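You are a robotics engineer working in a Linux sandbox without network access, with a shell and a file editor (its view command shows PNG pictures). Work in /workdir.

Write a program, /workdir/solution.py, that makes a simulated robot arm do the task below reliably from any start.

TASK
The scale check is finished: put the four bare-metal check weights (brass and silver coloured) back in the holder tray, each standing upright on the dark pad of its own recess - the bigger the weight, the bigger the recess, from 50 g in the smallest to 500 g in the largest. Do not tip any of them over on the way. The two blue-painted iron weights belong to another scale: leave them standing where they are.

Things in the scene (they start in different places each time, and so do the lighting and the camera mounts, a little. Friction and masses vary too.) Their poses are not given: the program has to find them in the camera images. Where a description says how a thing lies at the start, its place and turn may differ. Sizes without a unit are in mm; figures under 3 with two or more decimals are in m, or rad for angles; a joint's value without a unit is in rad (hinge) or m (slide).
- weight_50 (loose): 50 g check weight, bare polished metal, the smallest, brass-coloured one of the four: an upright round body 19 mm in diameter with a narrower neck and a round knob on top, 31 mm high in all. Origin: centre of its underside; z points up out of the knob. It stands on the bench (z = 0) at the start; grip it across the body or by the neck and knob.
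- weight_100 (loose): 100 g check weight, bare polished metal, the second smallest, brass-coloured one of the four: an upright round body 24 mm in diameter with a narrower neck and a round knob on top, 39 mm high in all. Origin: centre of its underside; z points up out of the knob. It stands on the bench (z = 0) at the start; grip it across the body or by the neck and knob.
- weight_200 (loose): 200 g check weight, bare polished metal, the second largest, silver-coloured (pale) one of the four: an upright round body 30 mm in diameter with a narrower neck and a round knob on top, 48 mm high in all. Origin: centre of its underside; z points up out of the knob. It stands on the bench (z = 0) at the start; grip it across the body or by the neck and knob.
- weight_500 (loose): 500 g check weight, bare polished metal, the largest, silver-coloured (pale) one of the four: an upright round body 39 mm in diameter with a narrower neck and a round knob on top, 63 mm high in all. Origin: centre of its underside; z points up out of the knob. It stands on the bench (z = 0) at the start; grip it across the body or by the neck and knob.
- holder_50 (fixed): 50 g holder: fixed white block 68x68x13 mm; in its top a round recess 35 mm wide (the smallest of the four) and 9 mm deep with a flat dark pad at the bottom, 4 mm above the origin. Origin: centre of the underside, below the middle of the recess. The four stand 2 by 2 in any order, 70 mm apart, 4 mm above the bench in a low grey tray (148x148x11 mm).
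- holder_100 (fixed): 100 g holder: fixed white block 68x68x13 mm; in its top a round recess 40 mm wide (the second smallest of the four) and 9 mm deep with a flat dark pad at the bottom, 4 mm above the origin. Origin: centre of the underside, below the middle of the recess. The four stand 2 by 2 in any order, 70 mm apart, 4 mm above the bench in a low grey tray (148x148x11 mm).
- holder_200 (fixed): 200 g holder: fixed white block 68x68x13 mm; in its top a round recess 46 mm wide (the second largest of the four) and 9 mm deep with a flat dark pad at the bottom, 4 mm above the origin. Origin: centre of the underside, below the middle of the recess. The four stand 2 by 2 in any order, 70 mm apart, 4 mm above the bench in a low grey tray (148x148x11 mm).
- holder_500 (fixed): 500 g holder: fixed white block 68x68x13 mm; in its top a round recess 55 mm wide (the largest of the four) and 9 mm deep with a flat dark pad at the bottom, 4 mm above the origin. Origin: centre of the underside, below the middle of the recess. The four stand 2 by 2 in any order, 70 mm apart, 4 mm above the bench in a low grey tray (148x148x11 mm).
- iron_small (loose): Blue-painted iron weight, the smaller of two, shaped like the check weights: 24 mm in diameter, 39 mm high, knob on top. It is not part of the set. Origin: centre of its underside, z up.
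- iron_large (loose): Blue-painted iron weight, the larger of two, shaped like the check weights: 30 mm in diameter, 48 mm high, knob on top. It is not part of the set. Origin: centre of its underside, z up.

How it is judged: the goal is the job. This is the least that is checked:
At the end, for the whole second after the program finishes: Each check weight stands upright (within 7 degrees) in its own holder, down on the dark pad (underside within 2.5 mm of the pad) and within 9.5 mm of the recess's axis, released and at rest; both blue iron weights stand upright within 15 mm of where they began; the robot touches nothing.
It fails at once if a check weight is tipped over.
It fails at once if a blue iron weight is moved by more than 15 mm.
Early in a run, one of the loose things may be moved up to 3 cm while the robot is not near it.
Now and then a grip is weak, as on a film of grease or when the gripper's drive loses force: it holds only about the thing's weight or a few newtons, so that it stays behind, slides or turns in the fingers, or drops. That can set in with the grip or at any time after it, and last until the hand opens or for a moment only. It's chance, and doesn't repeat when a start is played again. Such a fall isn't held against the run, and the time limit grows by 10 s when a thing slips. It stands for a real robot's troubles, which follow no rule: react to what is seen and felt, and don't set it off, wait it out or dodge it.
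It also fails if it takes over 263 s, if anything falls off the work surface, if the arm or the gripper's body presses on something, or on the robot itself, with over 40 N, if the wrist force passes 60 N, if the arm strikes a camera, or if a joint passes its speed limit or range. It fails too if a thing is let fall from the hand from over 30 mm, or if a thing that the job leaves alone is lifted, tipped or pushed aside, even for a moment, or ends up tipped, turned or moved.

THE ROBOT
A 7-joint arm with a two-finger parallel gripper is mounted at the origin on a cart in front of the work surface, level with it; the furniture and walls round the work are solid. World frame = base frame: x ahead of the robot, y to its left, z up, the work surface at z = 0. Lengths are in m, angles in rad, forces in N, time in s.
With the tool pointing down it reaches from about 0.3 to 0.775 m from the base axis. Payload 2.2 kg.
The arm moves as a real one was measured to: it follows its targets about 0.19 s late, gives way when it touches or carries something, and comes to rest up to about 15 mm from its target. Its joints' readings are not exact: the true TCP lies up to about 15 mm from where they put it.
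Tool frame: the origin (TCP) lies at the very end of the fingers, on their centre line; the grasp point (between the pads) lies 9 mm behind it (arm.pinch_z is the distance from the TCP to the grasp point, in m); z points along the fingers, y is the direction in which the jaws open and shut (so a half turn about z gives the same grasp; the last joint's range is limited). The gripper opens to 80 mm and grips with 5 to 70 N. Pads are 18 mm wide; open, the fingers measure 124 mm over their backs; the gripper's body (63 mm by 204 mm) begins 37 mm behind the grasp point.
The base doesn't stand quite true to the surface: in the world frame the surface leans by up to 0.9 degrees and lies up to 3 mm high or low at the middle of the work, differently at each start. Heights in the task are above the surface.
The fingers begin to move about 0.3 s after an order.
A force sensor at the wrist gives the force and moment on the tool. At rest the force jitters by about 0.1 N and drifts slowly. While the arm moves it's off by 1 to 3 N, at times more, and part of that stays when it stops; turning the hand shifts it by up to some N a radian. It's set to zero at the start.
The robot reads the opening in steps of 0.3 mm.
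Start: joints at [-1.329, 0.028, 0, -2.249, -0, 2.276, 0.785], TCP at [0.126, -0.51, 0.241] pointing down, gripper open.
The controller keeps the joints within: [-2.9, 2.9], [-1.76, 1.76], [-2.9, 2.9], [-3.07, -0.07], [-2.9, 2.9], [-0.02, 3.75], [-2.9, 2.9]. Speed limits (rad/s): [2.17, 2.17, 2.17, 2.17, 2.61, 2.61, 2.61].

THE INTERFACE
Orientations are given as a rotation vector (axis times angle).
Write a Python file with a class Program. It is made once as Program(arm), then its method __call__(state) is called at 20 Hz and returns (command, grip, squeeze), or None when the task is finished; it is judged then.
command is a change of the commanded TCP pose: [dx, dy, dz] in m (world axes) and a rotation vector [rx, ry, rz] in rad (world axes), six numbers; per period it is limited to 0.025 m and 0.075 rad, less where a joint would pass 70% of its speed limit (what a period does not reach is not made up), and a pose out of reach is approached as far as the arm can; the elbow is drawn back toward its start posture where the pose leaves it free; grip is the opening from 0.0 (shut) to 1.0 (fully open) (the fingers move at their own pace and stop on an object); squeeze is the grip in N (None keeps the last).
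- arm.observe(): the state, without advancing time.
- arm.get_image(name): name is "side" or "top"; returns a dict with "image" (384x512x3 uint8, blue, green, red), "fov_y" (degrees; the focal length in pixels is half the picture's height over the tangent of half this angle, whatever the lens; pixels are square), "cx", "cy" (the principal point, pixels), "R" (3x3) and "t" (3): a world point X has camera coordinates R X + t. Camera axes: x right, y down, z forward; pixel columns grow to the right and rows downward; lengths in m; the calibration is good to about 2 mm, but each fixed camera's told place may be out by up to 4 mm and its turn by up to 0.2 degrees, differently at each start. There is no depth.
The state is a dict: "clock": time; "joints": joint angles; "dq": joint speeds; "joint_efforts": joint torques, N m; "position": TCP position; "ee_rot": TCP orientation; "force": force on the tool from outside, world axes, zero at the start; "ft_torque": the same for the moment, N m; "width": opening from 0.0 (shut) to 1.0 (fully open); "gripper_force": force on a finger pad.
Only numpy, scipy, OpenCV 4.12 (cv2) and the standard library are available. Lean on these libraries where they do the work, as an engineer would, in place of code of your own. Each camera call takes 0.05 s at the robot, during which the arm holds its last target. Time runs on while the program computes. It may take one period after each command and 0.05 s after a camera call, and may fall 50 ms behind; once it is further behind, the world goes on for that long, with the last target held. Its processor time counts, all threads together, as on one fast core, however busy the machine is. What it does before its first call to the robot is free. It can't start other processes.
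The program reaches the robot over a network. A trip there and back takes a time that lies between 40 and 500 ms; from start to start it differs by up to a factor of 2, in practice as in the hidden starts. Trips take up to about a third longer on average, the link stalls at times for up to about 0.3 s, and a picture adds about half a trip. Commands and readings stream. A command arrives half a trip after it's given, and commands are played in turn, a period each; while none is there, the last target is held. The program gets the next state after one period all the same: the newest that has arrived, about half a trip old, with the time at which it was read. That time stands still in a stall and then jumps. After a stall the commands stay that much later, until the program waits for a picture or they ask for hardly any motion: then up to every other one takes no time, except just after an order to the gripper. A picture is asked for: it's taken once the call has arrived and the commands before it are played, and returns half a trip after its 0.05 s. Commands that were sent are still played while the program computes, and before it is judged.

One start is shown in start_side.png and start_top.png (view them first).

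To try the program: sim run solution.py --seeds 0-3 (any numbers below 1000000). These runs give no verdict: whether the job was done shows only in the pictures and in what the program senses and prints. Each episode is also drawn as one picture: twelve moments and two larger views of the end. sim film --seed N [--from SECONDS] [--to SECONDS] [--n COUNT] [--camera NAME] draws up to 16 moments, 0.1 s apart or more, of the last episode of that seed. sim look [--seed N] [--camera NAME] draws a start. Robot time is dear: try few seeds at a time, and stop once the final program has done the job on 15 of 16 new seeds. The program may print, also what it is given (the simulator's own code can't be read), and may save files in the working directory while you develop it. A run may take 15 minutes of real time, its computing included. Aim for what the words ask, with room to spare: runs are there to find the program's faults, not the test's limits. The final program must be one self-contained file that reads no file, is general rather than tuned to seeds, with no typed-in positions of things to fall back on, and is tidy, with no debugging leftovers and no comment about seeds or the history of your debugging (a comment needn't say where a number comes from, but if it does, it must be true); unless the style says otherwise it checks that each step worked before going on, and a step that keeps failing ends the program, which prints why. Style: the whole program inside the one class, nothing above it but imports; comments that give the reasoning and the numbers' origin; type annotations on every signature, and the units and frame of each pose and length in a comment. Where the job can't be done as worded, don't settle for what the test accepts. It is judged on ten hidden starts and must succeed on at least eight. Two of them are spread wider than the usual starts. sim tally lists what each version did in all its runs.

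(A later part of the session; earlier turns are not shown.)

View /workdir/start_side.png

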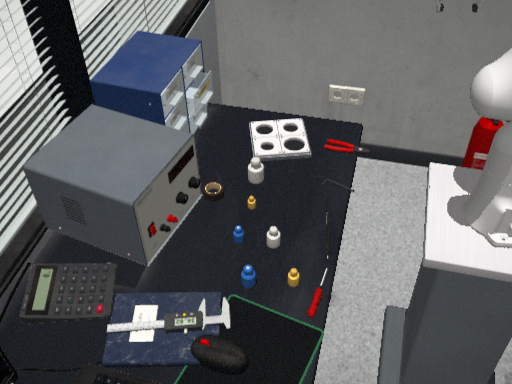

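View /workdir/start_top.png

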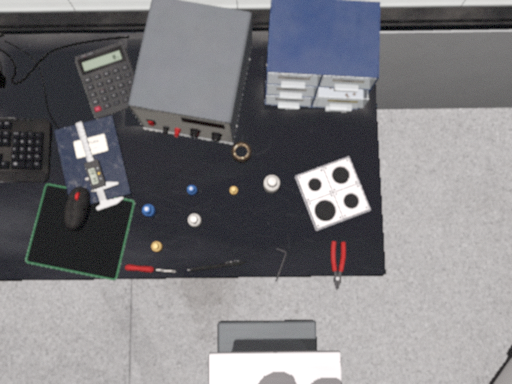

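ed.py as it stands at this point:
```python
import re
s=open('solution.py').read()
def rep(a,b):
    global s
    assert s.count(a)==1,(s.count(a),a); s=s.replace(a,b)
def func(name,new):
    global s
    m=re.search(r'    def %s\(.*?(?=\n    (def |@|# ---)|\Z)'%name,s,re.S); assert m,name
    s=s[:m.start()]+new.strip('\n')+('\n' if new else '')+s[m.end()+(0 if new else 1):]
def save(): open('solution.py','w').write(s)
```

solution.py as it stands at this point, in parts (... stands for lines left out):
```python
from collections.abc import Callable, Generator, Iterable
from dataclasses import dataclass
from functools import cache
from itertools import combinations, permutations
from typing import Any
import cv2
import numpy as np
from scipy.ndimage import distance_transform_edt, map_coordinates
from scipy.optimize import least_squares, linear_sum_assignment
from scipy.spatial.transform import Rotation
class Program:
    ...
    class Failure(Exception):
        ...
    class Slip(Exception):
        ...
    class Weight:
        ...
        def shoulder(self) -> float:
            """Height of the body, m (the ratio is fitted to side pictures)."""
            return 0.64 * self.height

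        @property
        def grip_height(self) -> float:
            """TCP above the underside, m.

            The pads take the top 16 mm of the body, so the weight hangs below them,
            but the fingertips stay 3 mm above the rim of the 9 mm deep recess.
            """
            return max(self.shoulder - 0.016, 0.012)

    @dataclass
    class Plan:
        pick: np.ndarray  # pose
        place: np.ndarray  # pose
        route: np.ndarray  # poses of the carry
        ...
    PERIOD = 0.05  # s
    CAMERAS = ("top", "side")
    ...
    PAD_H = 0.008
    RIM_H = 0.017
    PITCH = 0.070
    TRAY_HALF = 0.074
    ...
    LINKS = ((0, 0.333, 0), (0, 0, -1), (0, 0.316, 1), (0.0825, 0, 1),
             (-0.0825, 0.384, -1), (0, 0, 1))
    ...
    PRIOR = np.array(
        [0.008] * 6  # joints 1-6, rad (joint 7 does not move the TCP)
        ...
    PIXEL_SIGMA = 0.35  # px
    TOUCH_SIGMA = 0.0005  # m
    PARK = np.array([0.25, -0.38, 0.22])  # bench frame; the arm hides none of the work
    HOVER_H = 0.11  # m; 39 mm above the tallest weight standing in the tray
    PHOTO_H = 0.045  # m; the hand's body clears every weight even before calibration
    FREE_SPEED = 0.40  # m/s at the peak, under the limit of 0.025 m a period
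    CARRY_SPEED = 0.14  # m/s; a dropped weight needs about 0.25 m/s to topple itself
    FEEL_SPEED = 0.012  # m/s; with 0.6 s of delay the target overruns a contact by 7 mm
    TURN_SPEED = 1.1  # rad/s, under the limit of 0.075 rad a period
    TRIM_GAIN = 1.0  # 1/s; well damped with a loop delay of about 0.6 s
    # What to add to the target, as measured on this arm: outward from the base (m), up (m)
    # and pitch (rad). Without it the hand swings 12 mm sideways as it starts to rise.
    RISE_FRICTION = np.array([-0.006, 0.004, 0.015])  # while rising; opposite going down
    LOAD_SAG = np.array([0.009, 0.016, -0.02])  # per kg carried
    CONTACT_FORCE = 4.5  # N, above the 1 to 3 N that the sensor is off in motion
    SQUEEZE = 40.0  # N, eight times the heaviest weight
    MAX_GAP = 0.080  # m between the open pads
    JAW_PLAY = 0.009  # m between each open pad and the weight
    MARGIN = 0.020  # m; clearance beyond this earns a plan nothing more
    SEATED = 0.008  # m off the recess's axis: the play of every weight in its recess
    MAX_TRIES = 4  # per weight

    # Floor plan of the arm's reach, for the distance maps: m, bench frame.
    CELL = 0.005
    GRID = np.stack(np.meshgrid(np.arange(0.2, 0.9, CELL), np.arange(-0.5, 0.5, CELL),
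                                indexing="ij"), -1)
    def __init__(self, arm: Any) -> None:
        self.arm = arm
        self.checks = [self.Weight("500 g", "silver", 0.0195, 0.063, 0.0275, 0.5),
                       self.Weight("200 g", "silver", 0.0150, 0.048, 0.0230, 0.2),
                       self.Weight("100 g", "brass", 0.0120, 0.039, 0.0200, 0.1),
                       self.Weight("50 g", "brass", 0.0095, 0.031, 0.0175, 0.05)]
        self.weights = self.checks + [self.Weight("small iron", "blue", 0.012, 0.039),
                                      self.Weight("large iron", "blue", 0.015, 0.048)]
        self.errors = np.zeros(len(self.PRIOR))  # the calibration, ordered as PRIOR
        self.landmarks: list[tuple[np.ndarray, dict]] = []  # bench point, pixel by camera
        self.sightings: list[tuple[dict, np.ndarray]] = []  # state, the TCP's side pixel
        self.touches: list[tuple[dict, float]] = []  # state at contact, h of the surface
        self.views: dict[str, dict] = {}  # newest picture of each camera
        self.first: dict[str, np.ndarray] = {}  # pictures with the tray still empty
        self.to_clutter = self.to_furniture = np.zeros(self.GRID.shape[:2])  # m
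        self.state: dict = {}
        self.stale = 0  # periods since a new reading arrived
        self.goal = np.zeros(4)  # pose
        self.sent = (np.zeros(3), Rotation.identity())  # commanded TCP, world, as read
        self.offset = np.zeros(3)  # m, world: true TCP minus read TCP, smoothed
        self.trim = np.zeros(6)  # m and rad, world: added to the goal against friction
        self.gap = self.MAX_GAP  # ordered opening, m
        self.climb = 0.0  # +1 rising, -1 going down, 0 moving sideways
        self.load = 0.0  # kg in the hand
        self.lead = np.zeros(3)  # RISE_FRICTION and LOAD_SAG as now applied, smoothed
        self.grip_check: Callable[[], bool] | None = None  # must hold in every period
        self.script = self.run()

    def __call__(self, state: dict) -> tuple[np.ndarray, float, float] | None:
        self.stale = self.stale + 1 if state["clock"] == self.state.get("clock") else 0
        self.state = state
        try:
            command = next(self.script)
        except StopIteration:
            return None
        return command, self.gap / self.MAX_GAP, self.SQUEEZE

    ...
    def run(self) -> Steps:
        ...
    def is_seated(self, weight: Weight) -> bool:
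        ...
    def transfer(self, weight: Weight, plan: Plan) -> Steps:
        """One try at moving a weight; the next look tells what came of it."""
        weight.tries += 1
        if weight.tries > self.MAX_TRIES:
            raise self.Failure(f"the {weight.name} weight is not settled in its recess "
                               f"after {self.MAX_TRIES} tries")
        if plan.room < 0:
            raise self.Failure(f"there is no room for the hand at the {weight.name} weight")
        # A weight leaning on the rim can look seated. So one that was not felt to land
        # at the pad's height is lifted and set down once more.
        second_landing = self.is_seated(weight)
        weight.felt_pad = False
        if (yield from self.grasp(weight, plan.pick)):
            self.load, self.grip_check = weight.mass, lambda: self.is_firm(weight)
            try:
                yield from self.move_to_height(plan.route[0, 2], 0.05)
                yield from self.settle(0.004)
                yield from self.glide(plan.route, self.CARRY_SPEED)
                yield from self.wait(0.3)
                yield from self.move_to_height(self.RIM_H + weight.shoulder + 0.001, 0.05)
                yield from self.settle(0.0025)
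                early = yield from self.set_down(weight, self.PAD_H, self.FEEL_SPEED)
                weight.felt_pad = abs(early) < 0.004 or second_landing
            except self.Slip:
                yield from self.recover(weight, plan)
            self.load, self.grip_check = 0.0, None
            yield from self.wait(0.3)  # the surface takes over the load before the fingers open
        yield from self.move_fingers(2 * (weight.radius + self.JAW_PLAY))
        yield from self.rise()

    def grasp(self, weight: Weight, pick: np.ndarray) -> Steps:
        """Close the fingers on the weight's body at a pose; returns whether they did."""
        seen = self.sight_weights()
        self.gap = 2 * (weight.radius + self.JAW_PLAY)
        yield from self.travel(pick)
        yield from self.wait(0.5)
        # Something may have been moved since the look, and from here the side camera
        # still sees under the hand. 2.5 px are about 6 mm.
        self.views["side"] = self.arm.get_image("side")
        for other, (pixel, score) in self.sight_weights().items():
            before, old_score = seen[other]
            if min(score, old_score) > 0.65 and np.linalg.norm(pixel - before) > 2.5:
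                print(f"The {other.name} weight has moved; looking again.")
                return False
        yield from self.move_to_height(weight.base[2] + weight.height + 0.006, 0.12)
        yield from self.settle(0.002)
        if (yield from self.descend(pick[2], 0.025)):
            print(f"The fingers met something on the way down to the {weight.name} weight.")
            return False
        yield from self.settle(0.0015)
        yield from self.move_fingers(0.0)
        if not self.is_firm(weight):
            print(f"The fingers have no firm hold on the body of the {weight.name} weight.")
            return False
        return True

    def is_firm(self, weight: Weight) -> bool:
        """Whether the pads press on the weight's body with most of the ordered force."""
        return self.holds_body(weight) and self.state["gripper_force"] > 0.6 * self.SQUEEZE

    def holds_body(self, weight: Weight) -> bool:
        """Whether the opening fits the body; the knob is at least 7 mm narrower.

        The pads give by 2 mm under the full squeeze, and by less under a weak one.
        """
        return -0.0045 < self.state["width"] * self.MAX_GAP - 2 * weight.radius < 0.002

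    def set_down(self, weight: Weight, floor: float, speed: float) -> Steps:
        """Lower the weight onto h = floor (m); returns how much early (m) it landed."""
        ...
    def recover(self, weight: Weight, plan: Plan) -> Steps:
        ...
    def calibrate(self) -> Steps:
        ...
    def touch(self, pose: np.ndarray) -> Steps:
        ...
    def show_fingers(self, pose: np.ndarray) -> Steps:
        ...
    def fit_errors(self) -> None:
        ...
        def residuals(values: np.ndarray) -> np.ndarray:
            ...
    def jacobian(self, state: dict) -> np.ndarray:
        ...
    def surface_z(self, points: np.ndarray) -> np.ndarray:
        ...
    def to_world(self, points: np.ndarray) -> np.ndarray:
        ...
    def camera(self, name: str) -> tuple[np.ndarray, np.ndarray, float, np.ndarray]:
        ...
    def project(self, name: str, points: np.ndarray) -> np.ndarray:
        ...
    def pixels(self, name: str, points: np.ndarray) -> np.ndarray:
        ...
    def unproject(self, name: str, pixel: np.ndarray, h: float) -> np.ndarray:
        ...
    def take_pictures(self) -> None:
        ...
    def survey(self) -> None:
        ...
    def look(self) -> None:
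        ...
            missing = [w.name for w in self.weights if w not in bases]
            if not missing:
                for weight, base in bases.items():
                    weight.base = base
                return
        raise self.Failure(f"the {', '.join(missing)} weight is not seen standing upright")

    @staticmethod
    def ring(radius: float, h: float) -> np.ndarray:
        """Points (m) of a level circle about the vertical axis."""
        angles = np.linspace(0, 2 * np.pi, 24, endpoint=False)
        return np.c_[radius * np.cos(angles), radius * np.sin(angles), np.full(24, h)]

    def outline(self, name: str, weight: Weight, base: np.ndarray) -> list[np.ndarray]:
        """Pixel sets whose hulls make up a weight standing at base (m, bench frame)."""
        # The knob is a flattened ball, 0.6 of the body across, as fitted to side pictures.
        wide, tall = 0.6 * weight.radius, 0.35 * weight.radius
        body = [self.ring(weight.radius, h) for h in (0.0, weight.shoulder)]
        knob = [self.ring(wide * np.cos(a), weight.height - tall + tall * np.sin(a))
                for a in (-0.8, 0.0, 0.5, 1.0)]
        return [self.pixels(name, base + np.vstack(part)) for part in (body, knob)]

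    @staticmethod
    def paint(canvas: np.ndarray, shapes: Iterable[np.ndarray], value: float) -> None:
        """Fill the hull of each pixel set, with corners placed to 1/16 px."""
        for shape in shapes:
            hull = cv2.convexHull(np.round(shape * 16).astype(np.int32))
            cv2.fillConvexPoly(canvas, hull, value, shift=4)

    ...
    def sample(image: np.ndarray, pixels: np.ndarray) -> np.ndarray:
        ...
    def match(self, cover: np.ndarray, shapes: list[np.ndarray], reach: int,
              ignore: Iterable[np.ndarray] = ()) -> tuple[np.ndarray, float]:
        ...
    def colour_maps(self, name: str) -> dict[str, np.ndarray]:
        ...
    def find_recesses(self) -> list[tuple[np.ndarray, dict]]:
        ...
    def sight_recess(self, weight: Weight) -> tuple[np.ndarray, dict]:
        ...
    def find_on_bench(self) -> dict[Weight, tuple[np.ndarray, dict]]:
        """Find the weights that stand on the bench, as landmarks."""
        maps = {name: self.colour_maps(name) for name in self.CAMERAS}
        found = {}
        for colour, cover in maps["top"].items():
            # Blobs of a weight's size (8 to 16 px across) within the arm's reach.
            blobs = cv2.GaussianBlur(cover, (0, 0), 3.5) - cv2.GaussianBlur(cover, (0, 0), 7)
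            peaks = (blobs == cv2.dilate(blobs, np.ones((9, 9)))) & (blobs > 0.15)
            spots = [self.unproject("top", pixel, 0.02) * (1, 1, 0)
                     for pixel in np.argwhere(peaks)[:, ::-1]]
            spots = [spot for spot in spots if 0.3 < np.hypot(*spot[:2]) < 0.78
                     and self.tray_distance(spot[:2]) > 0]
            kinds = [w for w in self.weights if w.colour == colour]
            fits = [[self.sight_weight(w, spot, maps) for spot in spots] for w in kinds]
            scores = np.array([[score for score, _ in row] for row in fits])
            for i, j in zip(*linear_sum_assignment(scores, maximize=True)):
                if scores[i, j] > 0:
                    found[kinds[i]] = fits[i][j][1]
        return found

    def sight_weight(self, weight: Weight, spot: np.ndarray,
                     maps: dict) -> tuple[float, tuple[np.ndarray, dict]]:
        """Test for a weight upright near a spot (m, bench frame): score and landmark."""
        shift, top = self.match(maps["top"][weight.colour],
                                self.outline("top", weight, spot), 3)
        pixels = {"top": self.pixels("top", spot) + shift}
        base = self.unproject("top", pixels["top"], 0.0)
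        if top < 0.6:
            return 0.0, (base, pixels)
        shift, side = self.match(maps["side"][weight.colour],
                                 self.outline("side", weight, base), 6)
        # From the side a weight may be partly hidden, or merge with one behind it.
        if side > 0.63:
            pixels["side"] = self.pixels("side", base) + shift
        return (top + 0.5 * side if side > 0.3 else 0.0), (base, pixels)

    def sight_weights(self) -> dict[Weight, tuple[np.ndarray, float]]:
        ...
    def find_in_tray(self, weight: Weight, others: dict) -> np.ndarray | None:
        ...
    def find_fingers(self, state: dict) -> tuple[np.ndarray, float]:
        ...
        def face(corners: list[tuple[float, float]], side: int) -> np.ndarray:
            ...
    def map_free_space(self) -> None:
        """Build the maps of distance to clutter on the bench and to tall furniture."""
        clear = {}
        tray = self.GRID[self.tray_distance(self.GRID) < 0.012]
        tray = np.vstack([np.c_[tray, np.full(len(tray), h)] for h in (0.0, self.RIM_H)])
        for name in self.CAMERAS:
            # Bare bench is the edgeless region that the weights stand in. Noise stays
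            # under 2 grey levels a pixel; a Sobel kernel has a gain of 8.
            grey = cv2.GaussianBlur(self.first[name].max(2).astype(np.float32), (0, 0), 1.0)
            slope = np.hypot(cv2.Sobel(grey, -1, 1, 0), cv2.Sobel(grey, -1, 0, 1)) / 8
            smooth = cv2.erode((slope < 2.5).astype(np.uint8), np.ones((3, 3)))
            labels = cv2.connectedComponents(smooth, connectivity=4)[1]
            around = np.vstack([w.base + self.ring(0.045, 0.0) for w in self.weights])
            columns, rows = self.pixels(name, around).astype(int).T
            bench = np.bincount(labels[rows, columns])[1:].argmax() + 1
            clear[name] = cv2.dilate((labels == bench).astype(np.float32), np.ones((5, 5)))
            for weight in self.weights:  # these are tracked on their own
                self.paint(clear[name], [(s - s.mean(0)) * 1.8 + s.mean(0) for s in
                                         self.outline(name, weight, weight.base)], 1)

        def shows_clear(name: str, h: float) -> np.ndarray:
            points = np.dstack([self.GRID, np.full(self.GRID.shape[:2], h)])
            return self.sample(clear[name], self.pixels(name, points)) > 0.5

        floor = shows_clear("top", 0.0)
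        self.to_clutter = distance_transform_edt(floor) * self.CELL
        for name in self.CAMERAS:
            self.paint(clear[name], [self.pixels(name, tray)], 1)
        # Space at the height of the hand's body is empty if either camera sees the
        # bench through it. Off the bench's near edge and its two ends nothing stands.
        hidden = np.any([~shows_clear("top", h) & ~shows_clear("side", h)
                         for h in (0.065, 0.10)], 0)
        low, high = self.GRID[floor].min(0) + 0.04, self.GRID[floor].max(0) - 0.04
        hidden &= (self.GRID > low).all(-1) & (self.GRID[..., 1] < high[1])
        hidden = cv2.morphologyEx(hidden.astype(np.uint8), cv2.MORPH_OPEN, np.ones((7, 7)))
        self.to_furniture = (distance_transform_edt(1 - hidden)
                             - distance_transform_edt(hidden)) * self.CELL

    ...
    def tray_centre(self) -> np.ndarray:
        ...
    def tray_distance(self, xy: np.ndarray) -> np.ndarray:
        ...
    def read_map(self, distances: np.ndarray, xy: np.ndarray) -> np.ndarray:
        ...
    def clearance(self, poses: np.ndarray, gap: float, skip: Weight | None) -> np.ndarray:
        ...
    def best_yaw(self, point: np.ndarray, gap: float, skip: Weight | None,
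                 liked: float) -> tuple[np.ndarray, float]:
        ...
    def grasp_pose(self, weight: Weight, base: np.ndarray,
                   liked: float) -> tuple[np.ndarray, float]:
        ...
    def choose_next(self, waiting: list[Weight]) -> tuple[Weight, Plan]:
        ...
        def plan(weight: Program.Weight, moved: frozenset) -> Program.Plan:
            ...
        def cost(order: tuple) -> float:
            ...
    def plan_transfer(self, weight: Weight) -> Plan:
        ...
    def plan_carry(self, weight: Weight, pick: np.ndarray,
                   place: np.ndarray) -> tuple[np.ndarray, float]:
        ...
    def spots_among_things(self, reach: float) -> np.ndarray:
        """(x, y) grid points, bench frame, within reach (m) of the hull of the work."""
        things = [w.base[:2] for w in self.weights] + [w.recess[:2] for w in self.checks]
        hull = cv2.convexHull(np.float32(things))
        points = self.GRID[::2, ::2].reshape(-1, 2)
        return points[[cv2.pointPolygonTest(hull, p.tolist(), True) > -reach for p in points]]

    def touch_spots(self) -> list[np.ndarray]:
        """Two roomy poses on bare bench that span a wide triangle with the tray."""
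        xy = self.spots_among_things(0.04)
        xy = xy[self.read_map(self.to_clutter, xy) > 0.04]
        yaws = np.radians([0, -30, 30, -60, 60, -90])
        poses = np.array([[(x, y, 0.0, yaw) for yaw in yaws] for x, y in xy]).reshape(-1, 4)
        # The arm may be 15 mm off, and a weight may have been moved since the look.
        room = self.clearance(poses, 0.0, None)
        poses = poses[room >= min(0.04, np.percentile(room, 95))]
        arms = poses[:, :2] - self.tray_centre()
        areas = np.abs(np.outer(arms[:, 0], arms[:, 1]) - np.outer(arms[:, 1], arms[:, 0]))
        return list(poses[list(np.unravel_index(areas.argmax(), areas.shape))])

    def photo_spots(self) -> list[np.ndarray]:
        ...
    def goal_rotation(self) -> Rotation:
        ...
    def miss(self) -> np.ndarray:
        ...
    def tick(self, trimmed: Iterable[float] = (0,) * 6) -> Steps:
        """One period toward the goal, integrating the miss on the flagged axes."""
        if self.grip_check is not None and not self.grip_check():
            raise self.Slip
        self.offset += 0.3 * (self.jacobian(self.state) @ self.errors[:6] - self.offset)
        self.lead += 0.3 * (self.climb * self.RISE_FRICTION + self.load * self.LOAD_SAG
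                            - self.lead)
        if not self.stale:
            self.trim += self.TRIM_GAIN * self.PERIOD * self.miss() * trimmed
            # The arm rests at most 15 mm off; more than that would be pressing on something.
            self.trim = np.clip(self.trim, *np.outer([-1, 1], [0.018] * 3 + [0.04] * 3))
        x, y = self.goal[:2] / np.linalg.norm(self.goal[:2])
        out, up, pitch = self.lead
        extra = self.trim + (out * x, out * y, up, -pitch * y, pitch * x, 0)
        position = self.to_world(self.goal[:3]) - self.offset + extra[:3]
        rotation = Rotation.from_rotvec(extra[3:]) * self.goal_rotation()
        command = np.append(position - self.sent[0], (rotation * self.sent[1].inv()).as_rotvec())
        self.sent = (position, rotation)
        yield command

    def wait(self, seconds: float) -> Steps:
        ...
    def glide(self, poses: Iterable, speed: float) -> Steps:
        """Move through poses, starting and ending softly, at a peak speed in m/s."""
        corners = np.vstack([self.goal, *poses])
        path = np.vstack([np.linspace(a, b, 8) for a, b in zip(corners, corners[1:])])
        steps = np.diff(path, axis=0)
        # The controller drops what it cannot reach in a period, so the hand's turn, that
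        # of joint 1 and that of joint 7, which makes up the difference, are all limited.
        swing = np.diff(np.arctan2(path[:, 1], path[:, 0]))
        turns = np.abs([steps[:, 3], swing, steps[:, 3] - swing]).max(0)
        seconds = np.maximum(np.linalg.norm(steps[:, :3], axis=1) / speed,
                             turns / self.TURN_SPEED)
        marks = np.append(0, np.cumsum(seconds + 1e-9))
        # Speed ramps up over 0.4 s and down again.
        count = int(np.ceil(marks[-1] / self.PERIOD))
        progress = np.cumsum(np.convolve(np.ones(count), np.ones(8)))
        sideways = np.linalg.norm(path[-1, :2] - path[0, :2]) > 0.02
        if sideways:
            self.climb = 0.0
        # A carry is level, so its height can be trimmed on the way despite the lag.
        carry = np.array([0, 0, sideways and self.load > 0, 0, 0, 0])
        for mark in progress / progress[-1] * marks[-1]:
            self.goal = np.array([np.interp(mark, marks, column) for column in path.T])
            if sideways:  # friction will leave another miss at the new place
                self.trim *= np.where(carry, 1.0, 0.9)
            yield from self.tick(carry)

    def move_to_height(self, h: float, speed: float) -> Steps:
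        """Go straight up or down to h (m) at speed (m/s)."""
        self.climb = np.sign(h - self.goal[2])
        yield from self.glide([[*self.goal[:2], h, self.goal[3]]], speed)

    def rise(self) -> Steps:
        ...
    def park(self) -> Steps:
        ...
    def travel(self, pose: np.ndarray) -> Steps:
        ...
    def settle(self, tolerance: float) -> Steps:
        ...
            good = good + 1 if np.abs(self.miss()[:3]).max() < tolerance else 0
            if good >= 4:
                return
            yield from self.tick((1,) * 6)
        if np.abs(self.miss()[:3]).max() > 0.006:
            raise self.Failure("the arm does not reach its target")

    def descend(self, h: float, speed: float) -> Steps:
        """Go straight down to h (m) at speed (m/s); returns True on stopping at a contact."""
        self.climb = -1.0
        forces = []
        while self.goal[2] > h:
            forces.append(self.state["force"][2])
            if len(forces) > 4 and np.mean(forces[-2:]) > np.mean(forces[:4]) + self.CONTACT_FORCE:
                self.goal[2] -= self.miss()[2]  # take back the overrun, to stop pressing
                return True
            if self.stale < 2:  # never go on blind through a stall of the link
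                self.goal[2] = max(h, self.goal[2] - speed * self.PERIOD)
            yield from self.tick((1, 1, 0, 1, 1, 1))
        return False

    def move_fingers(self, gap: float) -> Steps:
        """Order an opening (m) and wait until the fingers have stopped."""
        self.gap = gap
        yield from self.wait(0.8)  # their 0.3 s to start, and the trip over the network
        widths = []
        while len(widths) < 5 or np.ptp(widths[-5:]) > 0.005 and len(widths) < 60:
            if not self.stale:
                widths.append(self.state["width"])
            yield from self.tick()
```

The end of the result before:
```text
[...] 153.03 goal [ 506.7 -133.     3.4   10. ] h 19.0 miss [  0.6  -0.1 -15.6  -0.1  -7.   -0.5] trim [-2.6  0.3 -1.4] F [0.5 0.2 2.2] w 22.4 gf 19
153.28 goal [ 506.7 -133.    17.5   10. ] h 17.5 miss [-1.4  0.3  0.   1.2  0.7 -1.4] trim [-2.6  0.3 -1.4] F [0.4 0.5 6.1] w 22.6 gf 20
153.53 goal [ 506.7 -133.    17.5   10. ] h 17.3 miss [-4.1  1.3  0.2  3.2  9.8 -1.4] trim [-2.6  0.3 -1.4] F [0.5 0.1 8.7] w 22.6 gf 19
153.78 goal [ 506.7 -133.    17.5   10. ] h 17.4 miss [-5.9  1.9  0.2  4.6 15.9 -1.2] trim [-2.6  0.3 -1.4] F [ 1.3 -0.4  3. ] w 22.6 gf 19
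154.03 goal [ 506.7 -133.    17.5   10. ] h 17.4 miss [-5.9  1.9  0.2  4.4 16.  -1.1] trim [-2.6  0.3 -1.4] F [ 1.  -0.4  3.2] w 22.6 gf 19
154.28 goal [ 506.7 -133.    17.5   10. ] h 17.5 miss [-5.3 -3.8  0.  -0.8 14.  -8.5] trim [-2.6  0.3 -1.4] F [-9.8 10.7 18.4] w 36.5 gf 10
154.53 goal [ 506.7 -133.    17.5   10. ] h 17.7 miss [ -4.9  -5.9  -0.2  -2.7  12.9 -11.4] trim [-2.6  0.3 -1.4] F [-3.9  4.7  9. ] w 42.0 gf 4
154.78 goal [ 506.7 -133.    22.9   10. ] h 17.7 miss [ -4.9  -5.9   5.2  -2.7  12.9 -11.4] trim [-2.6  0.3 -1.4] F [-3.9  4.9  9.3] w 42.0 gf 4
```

```bash
cd /workdir; cat > e4.py <<'E'
from ed import *
rep('''    RISE_FRICTION = np.array([-0.006, 0.004, 0.015])  # while rising; opposite going down
    LOAD_SAG = np.array([0.009, 0.016, -0.02])''','''    RISE_FRICTION = np.array([-0.014, 0.009, 0.033])  # while rising after a descent
    LOAD_SAG = np.array([0.008, 0.016, -0.02])''')
rep('self.climb = 0.0  # +1 rising, -1 going down, 0 moving sideways','self.rising = False')
rep('self.climb * self.RISE','self.rising * self.RISE')
rep('            self.climb = 0.0\n','            self.rising = False\n')
rep('self.climb = np.sign(h - self.goal[2])','self.rising = bool(h > self.goal[2])')
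rep('''            The pads take the top 16 mm of the body, so the weight hangs below them,
            but the fingertips stay 3 mm above the rim of the 9 mm deep recess.
            """
            return max(self.shoulder - 0.016, 0.012)
''','''            The pads take the body's upper part, so that the weight hangs from them and
            the fingertips stay at least 4 mm above the rim of the 9 mm deep recess.
            """
            return 0.5 * self.shoulder + 0.003

        @property
        def squeeze(self) -> float:
            """Grip force, N. Polished metal creeps in the pads, the more the heavier it is."""
            return 40.0 + 50.0 * self.mass
''')
rep('''    SQUEEZE = 40.0  # N, eight times the heaviest weight
''','')
rep('self.gap / self.MAX_GAP, self.SQUEEZE','self.gap / self.MAX_GAP, self.squeeze')
rep('''  # ordered opening, m
''','''  # ordered opening, m
        self.squeeze = 40.0  # ordered grip force, N
''')
rep('0.6 * self.SQUEEZE','0.7 * self.squeeze')
rep('''        self.gap = 2 * (weight.radius + self.JAW_PLAY)
''','''        self.gap, self.squeeze = 2 * (weight.radius + self.JAW_PLAY), weight.squeeze
''')
rep('The pads give by 2 mm under the full squeeze, and by less under a weak one.','On the body, the opening reads 1 to 2 mm less than its diameter.')
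func('descend','''
    def descend(self, h: float, speed: float) -> Steps:
        """Go straight down to h (m) at speed (m/s); returns True on stopping at a contact."""
        self.rising = False
        forces = []
        lag = round(0.5 / self.PERIOD)  # the arm is still on its way when the goal arrives
        while lag > 0:
            forces.append(self.state["force"][2])
            if np.mean(forces[-2:]) > np.mean(forces[:4]) + self.CONTACT_FORCE:
                self.goal[2] -= self.miss()[2]  # take back the overrun, to stop pressing
                return True
            if self.goal[2] <= h:
                lag -= 1
            elif self.stale < 2:  # never go on blind through a stall of the link
                self.goal[2] = max(h, self.goal[2] - speed * self.PERIOD)
            yield from self.tick((1, 1, 0, 1, 1, 1))
        return False
''')
func('move_fingers','''
    def move_fingers(self, gap: float) -> Steps:
        """Order an opening (m); wait up to 3 s for the fingers to reach it or to grip."""
        self.gap = gap
        for _ in range(round(3.0 / self.PERIOD)):
            yield from self.tick()
            gripping = gap == 0 and self.state["gripper_force"] > 3.0
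            if gripping or abs(self.state["width"] * self.MAX_GAP - gap) < 0.002:
                break
        yield from self.wait(0.3)
''')
rep('''        yield from self.move_fingers(2 * (weight.radius + self.JAW_PLAY))
        yield from self.rise()
''','''        yield from self.move_fingers(2 * (weight.radius + self.JAW_PLAY))
        if self.state["width"] * self.MAX_GAP < 2 * weight.radius + 0.004:
            raise self.Failure(f"the fingers do not let go of the {weight.name} weight")
        yield from self.rise()
''')
rep('if plan.room < 0:','if plan.room < -0.005:  # the clearances err on the safe side by about this much')
rep('''        found = {}
        for colour, cover in maps["top"].items():
''','''        # Keep a silver weight that stands close by from merging with the white tray.
        self.paint(maps["top"]["silver"], [self.tray_outline("top", 0.003)], 0)
        found = {}
        for colour, cover in maps["top"].items():
''')
rep('''        tray = self.GRID[self.tray_distance(self.GRID) < 0.012]
        tray = np.vstack([np.c_[tray, np.full(len(tray), h)] for h in (0.0, self.RIM_H)])
''','')
rep('[self.pixels(name, tray)], 1)','[self.tray_outline(name, 0.012)], 1)')
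rep('''    @staticmethod
    def paint(''','''    def tray_outline(self, name: str, margin: float) -> np.ndarray:
        """A pixel set whose hull is the tray, widened by a margin (m)."""
        xy = self.GRID[self.tray_distance(self.GRID) < margin]
        return self.pixels(name, np.vstack([np.c_[xy, np.full(len(xy), h)]
                                            for h in (0.0, self.RIM_H)]))

    @staticmethod
    def paint(''')
rep('(top + 0.5 * side if side > 0.3 else 0.0), (base','top + 0.5 * side, (base')
rep('''        poses = poses[room >= min(0.04''','''        if not (room > 0.015).any():
            raise self.Failure("there is no free place to touch the bench")
        poses = poses[room >= np.clip(np.percentile(room, 95), 0.015, 0.04)]
#''')
import ed
ed.s=re.sub(r'\n#.*?\n','\n',ed.s,count=1)
save()
E
python3 e4.py; grep -n -A16 "def touch_spots" solution.py; cat > fp.py <<'E'
import pickle,glob,numpy as np,cv2
from solution import Program
np.set_printoptions(precision=2,suppress=True,linewidth=200)
class A:
    def __init__(s,d): s.d=d
    def get_image(s,n): return s.d['im'][1][n]
for f in sorted(glob.glob('data/cap*')):
    p=Program(A(pickle.load(open(f,'rb'))));R=[]
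    def sw(w,spot,maps):
        R.append((w,spot,p.match(maps['top'][w.colour],p.outline('top',w,spot),3)[1])); return Program.sight_weight(p,w,spot,maps)
    p.sight_weight=sw;p.survey()
    cl=[(round(s,2),w.name,x[:2]) for w,x,s in R if min(np.linalg.norm(x-v.base) for v in p.weights)>.012]
    wrong=[s for w,x,s in R if np.linalg.norm(x-w.base)>.012 and min(np.linalg.norm(x-v.base) for v in p.weights)<.012]
    print(len(R),'true min %.2f'%min(max(s for w,x,s in R if w is v and np.linalg.norm(x-w.base)<.012) for v in p.weights),'wrong size %.2f'%max(wrong),'clutter',sorted(cl,key=lambda c:-c[0])[:2])
E
python3 fp.py
```

```text
839:    def touch_spots(self) -> list[np.ndarray]:
840-        """Two roomy poses on bare bench that span a wide triangle with the tray."""
841-        xy = self.spots_among_things(0.04)
842-        xy = xy[self.read_map(self.to_clutter, xy) > 0.04]
843-        yaws = np.radians([0, -30, 30, -60, 60, -90])
844-        poses = np.array([[(x, y, 0.0, yaw) for yaw in yaws] for x, y in xy]).reshape(-1, 4)
845-        # The arm may be 15 mm off, and a weight may have been moved since the look.
846-        room = self.clearance(poses, 0.0, None)
847-        if not (room > 0.015).any():
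848-            raise self.Failure("there is no free place to touch the bench")
849-        poses = poses[room >= np.clip(np.percentile(room, 95), 0.015, 0.04)]
850-        arms = poses[:, :2] - self.tray_centre()
851-        areas = np.abs(np.outer(arms[:, 0], arms[:, 1]) - np.outer(arms[:, 1], arms[:, 0]))
852-        return list(poses[list(np.unravel_index(areas.argmax(), areas.shape))])
853-
854-    def photo_spots(self) -> list[np.ndarray]:
855-        """Poses, spread over the work, where the side camera sees fingers on bare bench."""
70 true min 0.75 wrong size 0.72 clutter [(0.57, '200 g', array([0.7 , 0.22])), (0.53, '500 g', array([0.69, 0.17]))]
70 true min 0.75 wrong size 0.70 clutter [(0.56, '500 g', array([0.69, 0.17])), (0.54, '200 g', array([0.71, 0.21]))]
82 true min 0.74 wrong size 0.72 clutter [(0.56, '500 g', array([0.69, 0.16])), (0.52, '200 g', array([0.7 , 0.21]))]
60 true min 0.71 wrong size 0.70 clutter [(0.56, '200 g', array([0.71, 0.22])), (0.53, '500 g', array([0.69, 0.17]))]
72 true min 0.74 wrong size 0.71 clutter [(0.55, '200 g', array([0.71, 0.22])), (0.52, '500 g', array([0.69, 0.17]))]
72 true min 0.75 wrong size 0.73 clutter [(0.56, '200 g', array([0.71, 0.21])), (0.55, '500 g', array([0.7 , 0.16]))]
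68 true min 0.73 wrong size 0.71 clutter [(0.52, '500 g', array([0.7 , 0.17])), (0.51, '200 g', array([0.71, 0.21]))]
76 true min 0.72 wrong size 0.76 clutter [(0.57, '200 g', array([0.7 , 0.21])), (0.55, '500 g', array([0.69, 0.16]))]
76 true min 0.76 wrong size 0.70 clutter [(0.55, '500 g', array([0.69, 0.16])), (0.54, '200 g', array([0.7 , 0.21]))]
68 true min 0.76 wrong size 0.68 clutter [(0.57, '50 g', array([0.7, 0.1])), (0.54, '500 g', array([0.69, 0.16]))]
62 true min 0.75 wrong size 0.69 clutter [(0.56, '200 g', array([0.71, 0.21])), (0.54, '500 g', array([0.69, 0.16]))]
74 true min 0.74 wrong size 0.73 clutter [(0.58, '200 g', array([0.71, 0.21])), (0.54, '500 g', array([0.69, 0.16]))]
66 true min 0.74 wrong size 0.71 clutter [(0.54, '500 g', array([0.7 , 0.17])), (0.51, '200 g', array([0.71, 0.22]))]
66 true min 0.74 wrong size 0.74 clutter [(0.55, '500 g', array([0.69, 0.16])), (0.48, '200 g', array([0.71, 0.21]))]
```

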